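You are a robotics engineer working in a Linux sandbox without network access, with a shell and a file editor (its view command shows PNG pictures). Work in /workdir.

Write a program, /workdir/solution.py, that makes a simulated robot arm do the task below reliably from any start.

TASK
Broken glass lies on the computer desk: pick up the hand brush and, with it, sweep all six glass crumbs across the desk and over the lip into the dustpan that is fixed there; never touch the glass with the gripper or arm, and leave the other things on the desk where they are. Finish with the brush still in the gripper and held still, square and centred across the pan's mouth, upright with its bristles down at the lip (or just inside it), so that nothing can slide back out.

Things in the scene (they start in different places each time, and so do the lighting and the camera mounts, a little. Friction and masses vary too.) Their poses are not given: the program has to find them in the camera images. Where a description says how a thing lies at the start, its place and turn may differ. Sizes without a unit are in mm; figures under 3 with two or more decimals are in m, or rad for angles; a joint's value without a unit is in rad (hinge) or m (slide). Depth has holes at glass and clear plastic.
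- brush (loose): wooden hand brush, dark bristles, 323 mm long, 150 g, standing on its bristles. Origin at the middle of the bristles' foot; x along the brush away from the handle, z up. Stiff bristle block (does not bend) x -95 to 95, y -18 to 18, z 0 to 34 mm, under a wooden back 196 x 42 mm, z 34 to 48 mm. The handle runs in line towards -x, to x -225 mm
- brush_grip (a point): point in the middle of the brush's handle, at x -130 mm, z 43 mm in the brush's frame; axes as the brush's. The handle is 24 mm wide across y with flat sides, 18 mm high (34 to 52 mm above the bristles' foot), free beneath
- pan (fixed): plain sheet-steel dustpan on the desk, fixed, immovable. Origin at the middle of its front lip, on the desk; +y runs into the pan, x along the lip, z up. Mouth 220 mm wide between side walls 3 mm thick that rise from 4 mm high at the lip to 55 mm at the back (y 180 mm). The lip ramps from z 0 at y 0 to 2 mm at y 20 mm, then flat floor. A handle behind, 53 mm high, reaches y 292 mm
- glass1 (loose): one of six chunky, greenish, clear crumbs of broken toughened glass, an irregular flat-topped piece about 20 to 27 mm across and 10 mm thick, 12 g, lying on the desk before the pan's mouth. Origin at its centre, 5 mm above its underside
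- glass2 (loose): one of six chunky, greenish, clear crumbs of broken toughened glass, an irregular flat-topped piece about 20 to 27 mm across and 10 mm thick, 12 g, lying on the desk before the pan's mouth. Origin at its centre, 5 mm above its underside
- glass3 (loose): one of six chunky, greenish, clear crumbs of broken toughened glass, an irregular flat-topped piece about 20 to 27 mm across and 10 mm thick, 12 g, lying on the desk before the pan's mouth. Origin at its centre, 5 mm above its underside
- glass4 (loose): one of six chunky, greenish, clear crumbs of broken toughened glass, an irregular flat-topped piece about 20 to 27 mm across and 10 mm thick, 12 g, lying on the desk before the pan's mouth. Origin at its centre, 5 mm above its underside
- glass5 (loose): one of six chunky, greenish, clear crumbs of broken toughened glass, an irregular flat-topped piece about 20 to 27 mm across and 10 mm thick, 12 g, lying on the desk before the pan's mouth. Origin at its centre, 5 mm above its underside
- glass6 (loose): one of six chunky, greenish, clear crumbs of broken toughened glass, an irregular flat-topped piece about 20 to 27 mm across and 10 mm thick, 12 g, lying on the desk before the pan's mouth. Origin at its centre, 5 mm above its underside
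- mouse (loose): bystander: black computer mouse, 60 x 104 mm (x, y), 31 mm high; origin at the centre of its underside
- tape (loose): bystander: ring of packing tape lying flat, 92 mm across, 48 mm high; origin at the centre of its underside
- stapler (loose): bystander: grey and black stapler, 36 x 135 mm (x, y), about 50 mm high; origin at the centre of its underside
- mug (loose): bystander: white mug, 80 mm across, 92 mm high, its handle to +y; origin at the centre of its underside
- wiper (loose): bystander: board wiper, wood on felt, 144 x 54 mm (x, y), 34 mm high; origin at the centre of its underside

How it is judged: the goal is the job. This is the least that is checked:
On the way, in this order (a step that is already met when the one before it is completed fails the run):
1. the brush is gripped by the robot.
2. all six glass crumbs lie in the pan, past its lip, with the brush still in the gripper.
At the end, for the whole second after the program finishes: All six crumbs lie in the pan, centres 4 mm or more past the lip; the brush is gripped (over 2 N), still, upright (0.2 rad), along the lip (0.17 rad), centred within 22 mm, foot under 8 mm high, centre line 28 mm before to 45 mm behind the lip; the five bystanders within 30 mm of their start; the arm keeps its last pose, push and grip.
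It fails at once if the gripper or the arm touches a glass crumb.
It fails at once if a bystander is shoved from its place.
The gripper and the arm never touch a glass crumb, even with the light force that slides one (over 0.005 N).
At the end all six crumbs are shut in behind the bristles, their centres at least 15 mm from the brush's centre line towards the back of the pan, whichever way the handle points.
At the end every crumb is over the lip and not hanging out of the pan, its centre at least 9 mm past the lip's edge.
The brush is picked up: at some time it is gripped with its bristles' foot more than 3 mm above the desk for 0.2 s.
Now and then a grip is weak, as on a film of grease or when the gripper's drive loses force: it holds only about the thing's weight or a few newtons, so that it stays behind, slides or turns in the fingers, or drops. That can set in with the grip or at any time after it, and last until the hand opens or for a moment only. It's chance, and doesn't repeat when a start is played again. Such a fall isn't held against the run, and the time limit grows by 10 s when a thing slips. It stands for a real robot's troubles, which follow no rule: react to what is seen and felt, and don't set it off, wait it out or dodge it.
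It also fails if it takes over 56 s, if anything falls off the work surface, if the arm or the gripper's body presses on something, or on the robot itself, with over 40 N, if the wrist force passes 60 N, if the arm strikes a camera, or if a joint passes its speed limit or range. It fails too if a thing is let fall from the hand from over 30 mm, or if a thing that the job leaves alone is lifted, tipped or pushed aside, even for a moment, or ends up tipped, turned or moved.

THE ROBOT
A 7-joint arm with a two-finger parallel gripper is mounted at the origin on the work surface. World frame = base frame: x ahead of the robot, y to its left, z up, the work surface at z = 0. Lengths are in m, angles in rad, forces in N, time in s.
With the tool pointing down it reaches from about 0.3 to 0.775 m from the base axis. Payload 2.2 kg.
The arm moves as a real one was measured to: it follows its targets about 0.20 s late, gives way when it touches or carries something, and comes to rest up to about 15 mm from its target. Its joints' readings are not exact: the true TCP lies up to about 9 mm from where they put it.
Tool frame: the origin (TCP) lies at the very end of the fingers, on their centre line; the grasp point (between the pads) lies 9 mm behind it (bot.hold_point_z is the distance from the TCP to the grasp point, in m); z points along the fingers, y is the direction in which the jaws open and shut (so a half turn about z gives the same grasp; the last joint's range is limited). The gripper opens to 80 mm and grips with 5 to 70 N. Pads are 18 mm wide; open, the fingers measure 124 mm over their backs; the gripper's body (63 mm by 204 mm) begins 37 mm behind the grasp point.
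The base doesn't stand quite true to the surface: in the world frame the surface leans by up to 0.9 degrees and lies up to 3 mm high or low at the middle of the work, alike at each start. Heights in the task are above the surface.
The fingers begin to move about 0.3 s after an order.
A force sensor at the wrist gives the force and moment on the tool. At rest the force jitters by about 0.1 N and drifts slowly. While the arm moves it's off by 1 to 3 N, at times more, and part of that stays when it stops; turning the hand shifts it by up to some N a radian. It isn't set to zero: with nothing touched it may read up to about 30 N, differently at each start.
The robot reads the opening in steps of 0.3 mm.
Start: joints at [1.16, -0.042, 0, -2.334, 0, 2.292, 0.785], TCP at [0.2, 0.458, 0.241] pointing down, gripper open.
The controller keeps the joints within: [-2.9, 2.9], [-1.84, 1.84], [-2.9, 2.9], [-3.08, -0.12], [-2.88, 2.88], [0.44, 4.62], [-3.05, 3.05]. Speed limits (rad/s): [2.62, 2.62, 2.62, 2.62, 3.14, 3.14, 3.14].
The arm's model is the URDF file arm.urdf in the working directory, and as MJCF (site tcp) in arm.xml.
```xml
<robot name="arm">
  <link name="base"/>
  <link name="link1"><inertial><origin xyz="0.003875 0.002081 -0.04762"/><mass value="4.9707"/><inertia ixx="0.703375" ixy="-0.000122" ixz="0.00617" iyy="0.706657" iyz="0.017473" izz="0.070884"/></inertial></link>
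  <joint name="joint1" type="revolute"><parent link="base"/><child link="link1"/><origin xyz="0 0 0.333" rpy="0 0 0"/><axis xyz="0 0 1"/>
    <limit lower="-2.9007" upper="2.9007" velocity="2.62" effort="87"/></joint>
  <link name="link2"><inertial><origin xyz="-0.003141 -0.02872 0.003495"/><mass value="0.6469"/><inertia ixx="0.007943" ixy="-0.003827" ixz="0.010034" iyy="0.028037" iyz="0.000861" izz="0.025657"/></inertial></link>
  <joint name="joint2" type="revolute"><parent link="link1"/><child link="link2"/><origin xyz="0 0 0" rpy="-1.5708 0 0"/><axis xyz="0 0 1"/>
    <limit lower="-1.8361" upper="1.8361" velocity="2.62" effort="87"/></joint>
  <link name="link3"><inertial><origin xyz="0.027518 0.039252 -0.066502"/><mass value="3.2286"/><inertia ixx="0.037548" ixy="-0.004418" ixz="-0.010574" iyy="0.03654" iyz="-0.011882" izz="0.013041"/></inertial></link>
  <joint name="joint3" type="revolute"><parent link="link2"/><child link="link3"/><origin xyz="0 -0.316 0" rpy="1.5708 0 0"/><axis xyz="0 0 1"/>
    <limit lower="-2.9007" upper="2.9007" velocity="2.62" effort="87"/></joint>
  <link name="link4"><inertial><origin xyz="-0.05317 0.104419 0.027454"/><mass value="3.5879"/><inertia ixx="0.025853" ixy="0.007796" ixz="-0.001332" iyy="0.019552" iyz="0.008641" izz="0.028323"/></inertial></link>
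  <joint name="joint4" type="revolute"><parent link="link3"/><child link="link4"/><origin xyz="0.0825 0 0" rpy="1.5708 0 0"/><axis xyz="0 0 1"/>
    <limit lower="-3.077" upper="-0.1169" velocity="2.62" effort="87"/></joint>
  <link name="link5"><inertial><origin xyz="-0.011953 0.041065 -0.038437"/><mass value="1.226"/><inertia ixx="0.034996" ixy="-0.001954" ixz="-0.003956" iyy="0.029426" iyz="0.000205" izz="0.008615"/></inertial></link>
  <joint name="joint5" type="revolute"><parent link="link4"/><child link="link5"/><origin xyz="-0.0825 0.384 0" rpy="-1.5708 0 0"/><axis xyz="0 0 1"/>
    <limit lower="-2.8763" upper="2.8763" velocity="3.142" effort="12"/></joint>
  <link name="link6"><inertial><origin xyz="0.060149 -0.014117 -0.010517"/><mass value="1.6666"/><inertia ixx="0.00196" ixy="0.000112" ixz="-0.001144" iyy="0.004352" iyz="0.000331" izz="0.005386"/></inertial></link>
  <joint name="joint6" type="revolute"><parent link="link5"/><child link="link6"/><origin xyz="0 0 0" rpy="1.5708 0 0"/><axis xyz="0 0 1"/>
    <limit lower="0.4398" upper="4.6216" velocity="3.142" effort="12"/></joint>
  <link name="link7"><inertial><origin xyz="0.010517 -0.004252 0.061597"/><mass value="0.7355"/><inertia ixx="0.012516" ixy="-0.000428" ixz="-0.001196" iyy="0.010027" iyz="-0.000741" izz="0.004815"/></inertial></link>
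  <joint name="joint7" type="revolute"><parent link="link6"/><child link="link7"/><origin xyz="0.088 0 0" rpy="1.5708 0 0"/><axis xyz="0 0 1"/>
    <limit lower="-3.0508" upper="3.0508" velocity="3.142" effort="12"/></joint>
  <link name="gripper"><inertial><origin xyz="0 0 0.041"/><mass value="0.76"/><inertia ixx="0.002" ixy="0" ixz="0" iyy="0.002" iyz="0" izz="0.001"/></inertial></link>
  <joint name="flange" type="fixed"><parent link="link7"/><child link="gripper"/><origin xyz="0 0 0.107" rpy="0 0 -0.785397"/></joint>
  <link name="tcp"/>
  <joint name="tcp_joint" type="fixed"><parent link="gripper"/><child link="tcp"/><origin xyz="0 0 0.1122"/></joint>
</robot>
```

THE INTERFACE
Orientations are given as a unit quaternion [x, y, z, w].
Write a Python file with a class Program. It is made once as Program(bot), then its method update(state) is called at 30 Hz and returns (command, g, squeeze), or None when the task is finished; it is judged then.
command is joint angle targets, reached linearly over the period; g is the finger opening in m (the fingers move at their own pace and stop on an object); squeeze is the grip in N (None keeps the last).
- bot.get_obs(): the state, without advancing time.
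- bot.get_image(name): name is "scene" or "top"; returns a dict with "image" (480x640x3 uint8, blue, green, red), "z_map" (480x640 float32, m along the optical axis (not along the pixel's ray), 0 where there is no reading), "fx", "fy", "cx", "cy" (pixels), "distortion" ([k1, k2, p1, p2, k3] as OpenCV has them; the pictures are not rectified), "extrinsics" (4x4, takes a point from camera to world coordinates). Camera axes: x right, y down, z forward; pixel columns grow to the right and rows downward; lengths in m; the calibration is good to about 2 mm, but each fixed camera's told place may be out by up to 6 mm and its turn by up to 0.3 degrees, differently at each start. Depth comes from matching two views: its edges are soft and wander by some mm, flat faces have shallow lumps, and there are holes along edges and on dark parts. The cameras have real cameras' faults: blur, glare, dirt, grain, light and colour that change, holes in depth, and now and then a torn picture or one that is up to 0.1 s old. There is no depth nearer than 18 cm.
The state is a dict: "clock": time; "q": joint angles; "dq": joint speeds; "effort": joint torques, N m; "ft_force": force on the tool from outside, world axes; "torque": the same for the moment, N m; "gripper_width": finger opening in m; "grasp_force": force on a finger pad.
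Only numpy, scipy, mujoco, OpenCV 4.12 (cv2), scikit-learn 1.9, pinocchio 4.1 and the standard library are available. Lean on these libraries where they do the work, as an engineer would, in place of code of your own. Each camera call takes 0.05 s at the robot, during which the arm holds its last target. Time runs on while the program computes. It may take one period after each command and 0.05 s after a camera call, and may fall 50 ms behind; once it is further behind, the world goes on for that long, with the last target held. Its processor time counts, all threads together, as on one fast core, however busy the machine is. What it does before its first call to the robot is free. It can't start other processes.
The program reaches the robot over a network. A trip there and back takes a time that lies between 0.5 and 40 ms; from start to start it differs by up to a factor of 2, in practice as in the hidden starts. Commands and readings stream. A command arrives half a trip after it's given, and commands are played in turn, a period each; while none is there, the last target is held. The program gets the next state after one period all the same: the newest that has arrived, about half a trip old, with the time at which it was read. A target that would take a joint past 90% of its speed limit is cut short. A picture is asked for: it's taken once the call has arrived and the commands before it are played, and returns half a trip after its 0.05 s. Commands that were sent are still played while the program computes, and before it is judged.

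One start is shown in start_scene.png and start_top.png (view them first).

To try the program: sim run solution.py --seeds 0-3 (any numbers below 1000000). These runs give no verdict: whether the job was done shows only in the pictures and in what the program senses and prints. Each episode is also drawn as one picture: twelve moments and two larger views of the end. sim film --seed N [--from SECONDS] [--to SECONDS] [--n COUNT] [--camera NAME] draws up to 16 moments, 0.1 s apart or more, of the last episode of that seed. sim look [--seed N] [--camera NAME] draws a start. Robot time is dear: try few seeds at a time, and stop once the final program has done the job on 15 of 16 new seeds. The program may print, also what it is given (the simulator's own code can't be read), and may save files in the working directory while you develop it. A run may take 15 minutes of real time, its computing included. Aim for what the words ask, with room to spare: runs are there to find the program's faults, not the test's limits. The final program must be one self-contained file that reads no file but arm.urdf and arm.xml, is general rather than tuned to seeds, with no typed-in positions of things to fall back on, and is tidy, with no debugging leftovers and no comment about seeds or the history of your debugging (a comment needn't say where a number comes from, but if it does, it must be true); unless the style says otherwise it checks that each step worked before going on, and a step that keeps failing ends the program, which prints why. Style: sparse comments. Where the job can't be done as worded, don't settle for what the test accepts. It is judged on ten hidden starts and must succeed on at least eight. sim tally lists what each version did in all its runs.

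View /workdir/start_scene.png

View /workdir/start_top.png

```bash
cd /workdir; ls -la; cat arm.xml; sim --help; sim run --help; nproc; which python python3
```

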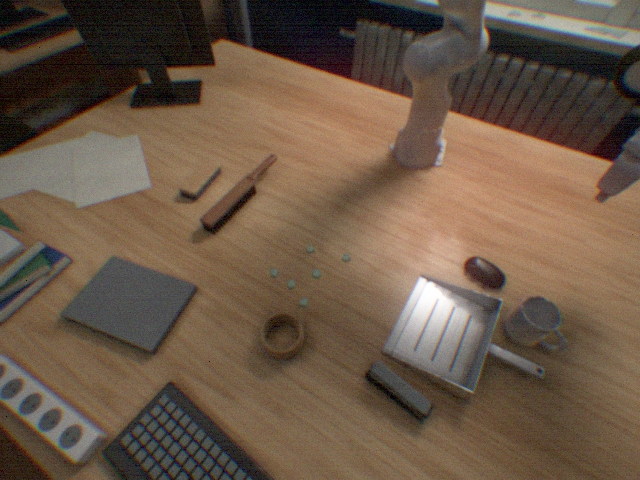

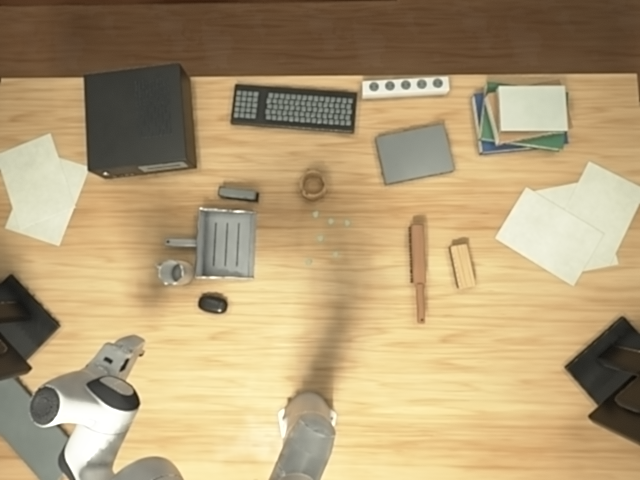

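```text
total 888
drwxr-xr-x  3 agent agent   4096 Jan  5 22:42 .
drwxr-xr-x 23 root  root    4096 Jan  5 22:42 ..
-rw-r--r--  1 agent agent   3568 Jan  1  1970 arm.urdf
-rw-r--r--  1 agent agent   2539 Jan  1  1970 arm.xml
drwxr-xr-x  2 agent agent   4096 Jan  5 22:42 pics
-rw-r--r--  1 agent agent 565626 Jan  1  1970 start_scene.png
-rw-r--r--  1 agent agent 318711 Jan  1  1970 start_top.png
<mujoco model="arm">
  <compiler angle="radian" eulerseq="XYZ"/>
  <worldbody>
    <body name="link1" pos="0 0 0.333" euler="0 0 0">
      <joint name="joint1" axis="0 0 1" range="-2.9007 2.9007" armature="0.186"/>
      <inertial pos="0.003875 0.002081 -0.04762" mass="4.9707" fullinertia="0.703375 0.706657 0.070884 -0.000122 0.00617 0.017473"/>
      <body name="link2" pos="0 0 0" euler="-1.5708 0 0">
        <joint name="joint2" axis="0 0 1" range="-1.8361 1.8361" armature="0.12"/>
        <inertial pos="-0.003141 -0.02872 0.003495" mass="0.6469" fullinertia="0.007943 0.028037 0.025657 -0.003827 0.010034 0.000861"/>
        <body name="link3" pos="0 -0.316 0" euler="1.5708 0 0">
          <joint name="joint3" axis="0 0 1" range="-2.9007 2.9007" armature="0.113"/>
          <inertial pos="0.027518 0.039252 -0.066502" mass="3.2286" fullinertia="0.037548 0.03654 0.013041 -0.004418 -0.010574 -0.011882"/>
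          <body name="link4" pos="0.0825 0 0" euler="1.5708 0 0">
            <joint name="joint4" axis="0 0 1" range="-3.077 -0.1169" armature="0.0824"/>
            <inertial pos="-0.05317 0.104419 0.027454" mass="3.5879" fullinertia="0.025853 0.019552 0.028323 0.007796 -0.001332 0.008641"/>
            <body name="link5" pos="-0.0825 0.384 0" euler="-1.5708 0 0">
              <joint name="joint5" axis="0 0 1" range="-2.8763 2.8763" armature="0.0737"/>
              <inertial pos="-0.011953 0.041065 -0.038437" mass="1.226" fullinertia="0.034996 0.029426 0.008615 -0.001954 -0.003956 0.000205"/>
              <body name="link6" pos="0 0 0" euler="1.5708 0 0">
                <joint name="joint6" axis="0 0 1" range="0.4398 4.6216" armature="0.0347"/>
                <inertial pos="0.060149 -0.014117 -0.010517" mass="1.6666" fullinertia="0.00196 0.004352 0.005386 0.000112 -0.001144 0.000331"/>
                <body name="link7" pos="0.088 0 0" euler="1.5708 0 0">
                  <joint name="joint7" axis="0 0 1" range="-3.0508 3.0508" armature="0.0344"/>
                  <inertial pos="0.010517 -0.004252 0.061597" mass="0.7355" fullinertia="0.012516 0.010027 0.004815 -0.000428 -0.001196 -0.000741"/>
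                  <body name="gripper" pos="0 0 0.107" euler="0 0 -0.785397">
                    <inertial pos="0 0 0.041" mass="0.76" diaginertia="0.002 0.002 0.001"/>
                    <site name="tcp" pos="0 0 0.1122"/>
                  </body>
                </body>
              </body>
            </body>
          </body>
        </body>
      </body>
    </body>
  </worldbody>
</mujoco>usage: sim [-h] {run,look,film,tally} ...

positional arguments:
  {run,look,film,tally}

options:
  -h, --help            show this help message and exit
usage: sim run [-h] [--seeds SEEDS] [--film] program

positional arguments:
  program

options:
  -h, --help     show this help message and exit
  --seeds SEEDS
  --film
4
/bin/python
/bin/python3
```

```bash
cd /workdir; mkdir -p data; cat > cap.py <<'E'
import pickle, time, os, numpy as np
class Program:
    def __init__(s,bot):
        s.bot=bot
    def update(s,st):
        d={'st':st,'top':[],'scene':[]}
        for i in range(5):
            for n in('top','scene'): d[n].append(s.bot.get_image(n))
        k=int(abs(d['top'][0]['extrinsics'][0,3])*1e8)
        pickle.dump(d,open(f'data/cap_{k}.pkl','wb'))
        print('saved',k,st,s.bot.hold_point_z,[a for a in dir(s.bot) if a[0]!='_'])
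        return None
E
time sim run cap.py --seeds 0-7; ls data pics; sim look --help; sim film --help
```

```text
seed 0: ran (2.1 s)
  peaks (forces smoothed over 0.04 s; joint_speed as a share of its limit): {'wrist_N': 0.03, 'joint_speed': 0.0}
  printed:
    saved 41370095 {'clock': 0.0, 'q': array([ 1.15989195e+00, -4.26798600e-02,  1.15568546e-04, -2.33573749e+00,
           -1.94891568e-07,  2.29238742e+00,  7.85415537e-01]), 'dq': array([-0.00256447, -0.00027088, -0.00192764,  0.0006643 ,  0.00148233,
            0.00411383,  0.00016152]), 'effort': array([ -0.10552874, -26.84404887,  -0.05995644,  20.74228579,
             0.45968299,   2.28406322,   0.10695941]), 'ft_force': array([  3.67026449,   6.98756094, -11.69991014]), 'torque': array([ 0.16678538, -0.21715363, -0.07893877]), 'grasp_force': 0.0, 'gripper_width': 0.08052} 0.0088 ['Unreachable', 'get_image', 'get_obs', 'hold_point_z']
seed 1: ran (2.18 s)
  peaks (forces smoothed over 0.04 s; joint_speed as a share of its limit): {'wrist_N': 0.03, 'joint_speed': 0.0}
  printed:
    saved 39617451 {'clock': 0.0, 'q': array([ 1.15990176e+00, -4.26708693e-02,  1.01887294e-04, -2.33574725e+00,
            2.57638065e-06,  2.29241337e+00,  7.85396146e-01]), 'dq': array([-0.00218418,  0.00069493,  0.00303404,  0.0029141 ,  0.00180878,
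            0.00213981,  0.00090658]), 'effort': array([ -0.09648469, -26.77675261,  -0.02760467,  20.82239448,
             0.51962966,   2.30990971,   0.10590573]), 'ft_force': array([ 1.02213946, -6.70899296, -3.01826293]), 'torque': array([-0.07087209,  0.02106613, -0.08456941]), 'grasp_force': 0.0, 'gripper_width': 0.08052} 0.0088 ['Unreachable', 'get_image', 'get_obs', 'hold_point_z']
seed 2: ran (2.17 s)
  peaks (forces smoothed over 0.04 s; joint_speed as a share of its limit): {'wrist_N': 0.03, 'joint_speed': 0.0}
  printed:
    saved 40759870 {'clock': 0.0, 'q': array([ 1.15991497e+00, -4.26705336e-02,  1.08196844e-04, -2.33573840e+00,
           -8.09692500e-06,  2.29242124e+00,  7.85402684e-01]), 'dq': array([ 0.00165732,  0.00173255,  0.00178466, -0.00123164,  0.00148774,
            0.00081285,  0.00010269]), 'effort': array([ -0.10674279, -26.83852294,  -0.12818428,  20.74155175,
             0.47811952,   2.28863052,   0.03416784]), 'ft_force': array([ -0.2750124 ,  -2.51745162, -10.05320025]), 'torque': array([ 0.09854563,  0.13515772, -0.03764016]), 'grasp_force': 0.0, 'gripper_width': 0.08052} 0.0088 ['Unreachable', 'get_image', 'get_obs', 'hold_point_z']
seed 3: ran (2.09 s)
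  peaks (forces smoothed over 0.04 s; joint_speed as a share of its limit): {'wrist_N': 0.03, 'joint_speed': 0.0}
  printed:
    saved 42062759 {'clock': 0.0, 'q': array([ 1.15990545e+00, -4.26722987e-02,  9.83984344e-05, -2.33573952e+00,
            1.57799227e-05,  2.29240820e+00,  7.85405778e-01]), 'dq': array([ 0.00029982,  0.00224582, -0.00028706, -0.00062613,  0.00022779,
           -0.00141658, -0.00023645]), 'effort': array([ -0.03841952, -26.80978512,  -0.09304963,  20.68009323,
             0.47636994,   2.32769097,   0.11995075]), 'ft_force': array([3.31262331, 0.02467592, 0.38357109]), 'torque': array([ 0.00086324, -0.04733012, -0.02531691]), 'grasp_force': 0.0, 'gripper_width': 0.08052} 0.0088 ['Unreachable', 'get_image', 'get_obs', 'hold_point_z']
seed 4: ran (2.2 s)
  peaks (forces smoothed over 0.04 s; joint_speed as a share of its limit): {'wrist_N': 0.03, 'joint_speed': 0.0}
  printed:
    saved 39722734 {'clock': 0.0, 'q': array([ 1.15990408e+00, -4.26704563e-02,  1.05426599e-04, -2.33573165e+00,
            4.62279239e-06,  2.29240753e+00,  7.85384489e-01]), 'dq': array([-0.00071576, -0.00034869, -0.00096777,  0.00127764,  0.00122521,
           -0.00035517, -0.0002432 ]), 'effort': array([-8.25923485e-02, -2.68929861e+01, -1.17641877e-01,  2.07538931e+01,
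            4.45756027e-01,  2.37722470e+00,  1.78653285e-02]), 'ft_force': array([-8.28746327, -0.7277107 , -2.4869656 ]), 'torque': array([ 0.01461269,  0.25016264, -0.089974  ]), 'grasp_force': 0.0, 'gripper_width': 0.08052} 0.0088 ['Unreachable', 'get_image', 'get_obs', 'hold_point_z']
seed 5: ran (2.13 s)
  peaks (forces smoothed over 0.04 s; joint_speed as a share of its limit): {'wrist_N': 0.03, 'joint_speed': 0.0}
  printed:
    saved 40613641 {'clock': 0.0, 'q': array([ 1.15990619e+00, -4.26808585e-02,  1.02875725e-04, -2.33575448e+00,
            6.48640360e-06,  2.29239521e+00,  7.85381517e-01]), 'dq': array([-0.00123941, -0.00149911,  0.00101698,  0.00062376,  0.00137411,
           -0.00311422, -0.00175101]), 'effort': array([ -0.05452324, -26.90933126,  -0.05596377,  20.64911715,
             0.43361225,   2.2719176 ,   0.134422  ]), 'ft_force': array([ 1.57124057, -8.20867498, -1.61507808]), 'torque': array([-0.48688705, -0.15978483,  0.35056904]), 'grasp_force': 0.0, 'gripper_width': 0.08052} 0.0088 ['Unreachable', 'get_image', 'get_obs', 'hold_point_z']
seed 6: ran (2.2 s)
  peaks (forces smoothed over 0.04 s; joint_speed as a share of its limit): {'wrist_N': 0.03, 'joint_speed': 0.0}
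  printed:
    saved 43330077 {'clock': 0.0, 'q': array([ 1.15989107e+00, -4.26824699e-02,  1.02521385e-04, -2.33574373e+00,
           -1.13571703e-05,  2.29241955e+00,  7.85398491e-01]), 'dq': array([ 2.07600248e-04, -5.52280143e-04, -6.03739377e-04,  1.47000340e-03,
            7.57099365e-04, -5.14053443e-04,  3.08753796e-06]), 'effort': array([-2.55218383e-02, -2.67802399e+01, -5.70844649e-02,  2.07543581e+01,
            4.03875745e-01,  2.32312570e+00,  5.89207799e-02]), 'ft_force': array([-3.61996121,  9.31986321,  1.03195676]), 'torque': array([0.24359532, 0.09123805, 0.03131629]), 'grasp_force': 0.0, 'gripper_width': 0.08052} 0.0088 ['Unreachable', 'get_image', 'get_obs', 'hold_point_z']
seed 7: ran (2.11 s)
  peaks (forces smoothed over 0.04 s; joint_speed as a share of its limit): {'wrist_N': 0.03, 'joint_speed': 0.0}
  printed:
    saved 39298631 {'clock': 0.0, 'q': array([ 1.15989467e+00, -4.26701217e-02,  1.00431120e-04, -2.33575824e+00,
            4.70187599e-06,  2.29239838e+00,  7.85397976e-01]), 'dq': array([ 0.00015388,  0.00103445,  0.00236033, -0.00082614,  0.00118612,
            0.0011832 , -0.00121707]), 'effort': array([  0.03255655, -26.88518658,  -0.16900856,  20.81663373,
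             0.44080803,   2.21171286,   0.11190554]), 'ft_force': array([ 1.96287823, -6.5415098 ,  0.71641836]), 'torque': array([-0.14588653, -0.03971523,  0.0083108 ]), 'grasp_force': 0.0, 'gripper_width': 0.08052} 0.0088 ['Unreachable', 'get_image', 'get_obs', 'hold_point_z']
8 run
data:
cap_39298631.pkl
cap_39617451.pkl
cap_39722734.pkl
cap_40613641.pkl
cap_40759870.pkl
cap_41370095.pkl
cap_42062759.pkl
cap_43330077.pkl

pics:
usage: sim look [-h] [--seed SEED] [--camera CAMERA]

options:
  -h, --help       show this help message and exit
  --seed SEED
  --camera CAMERA
usage: sim film [-h] [--seed SEED] [--from START] [--to STOP] [--n N]
                [--camera CAMERA]

options:
  -h, --help       show this help message and exit
  --seed SEED
  --from START
  --to STOP
  --n N
  --camera CAMERA

real	0m20.393s
user	0m0.038s
sys	0m0.004s
```

```bash
cd /workdir; i=0; for k in 41370095 39617451 40759870 42062759 39722734 40613641 43330077 39298631; do mv data/cap_$k.pkl data/s$i.pkl; i=$((i+1)); done
cat > v1.py <<'E'
import pickle,numpy as np,cv2
np.set_printoptions(precision=4,suppress=True)
T=[];S=[]
for i in range(8):
    d=pickle.load(open(f'data/s{i}.pkl','rb'))
    if i<2:
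      for n in('top','scene'):
        print({k:v for k,v in d[n][0].items() if k not in('image','z_map')})
    T.append(d['top'][0]['image'][100:400,80:560]);S.append(cv2.resize(d['scene'][0]['image'],(480,360)))
cv2.imwrite('a.png',np.vstack([np.hstack(T[:4]),np.hstack(T[4:]),np.hstack(S[:4]),np.hstack(S[4:])]))
E
python v1.py
```

View /workdir/a.png

```text
{'fx': 349.69333333333327, 'fy': 349.48, 'cx': 320.84666666666664, 'cy': 244.40666666666667, 'distortion': array([0., 0., 0., 0., 0.]), 'extrinsics': array([[-0.0073, -0.9926,  0.1212,  0.4137],
       [-1.    ,  0.0079,  0.0039, -0.0685],
       [-0.0048, -0.1212, -0.9926,  1.1876],
       [ 0.    ,  0.    ,  0.    ,  1.    ]])}
{'fx': 328.79999999999995, 'fy': 328.79999999999995, 'cx': 319.5, 'cy': 239.5, 'distortion': array([-0.0076,  0.0103,  0.    ,  0.    ,  0.    ]), 'extrinsics': array([[-0.4816,  0.7252, -0.4921,  0.948 ],
       [ 0.8763,  0.4066, -0.2585,  0.1662],
       [ 0.0127, -0.5557, -0.8313,  0.7402],
       [ 0.    ,  0.    ,  0.    ,  1.    ]])}
{'fx': 349.69333333333327, 'fy': 349.48, 'cx': 320.84666666666664, 'cy': 244.40666666666667, 'distortion': array([0., 0., 0., 0., 0.]), 'extrinsics': array([[-0.02  , -0.9913,  0.1304,  0.3962],
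       [-0.9997,  0.0212,  0.0074, -0.0581],
       [-0.0101, -0.1302, -0.9914,  1.2087],
       [ 0.    ,  0.    ,  0.    ,  1.    ]])}
{'fx': 328.79999999999995, 'fy': 328.79999999999995, 'cx': 319.5, 'cy': 239.5, 'distortion': array([-0.0076,  0.0103,  0.    ,  0.    ,  0.    ]), 'extrinsics': array([[-0.4244,  0.745 , -0.5146,  0.9509],
       [ 0.9054,  0.3564, -0.2307,  0.1451],
       [ 0.0116, -0.5638, -0.8258,  0.7017],
       [ 0.    ,  0.    ,  0.    ,  1.    ]])}
```

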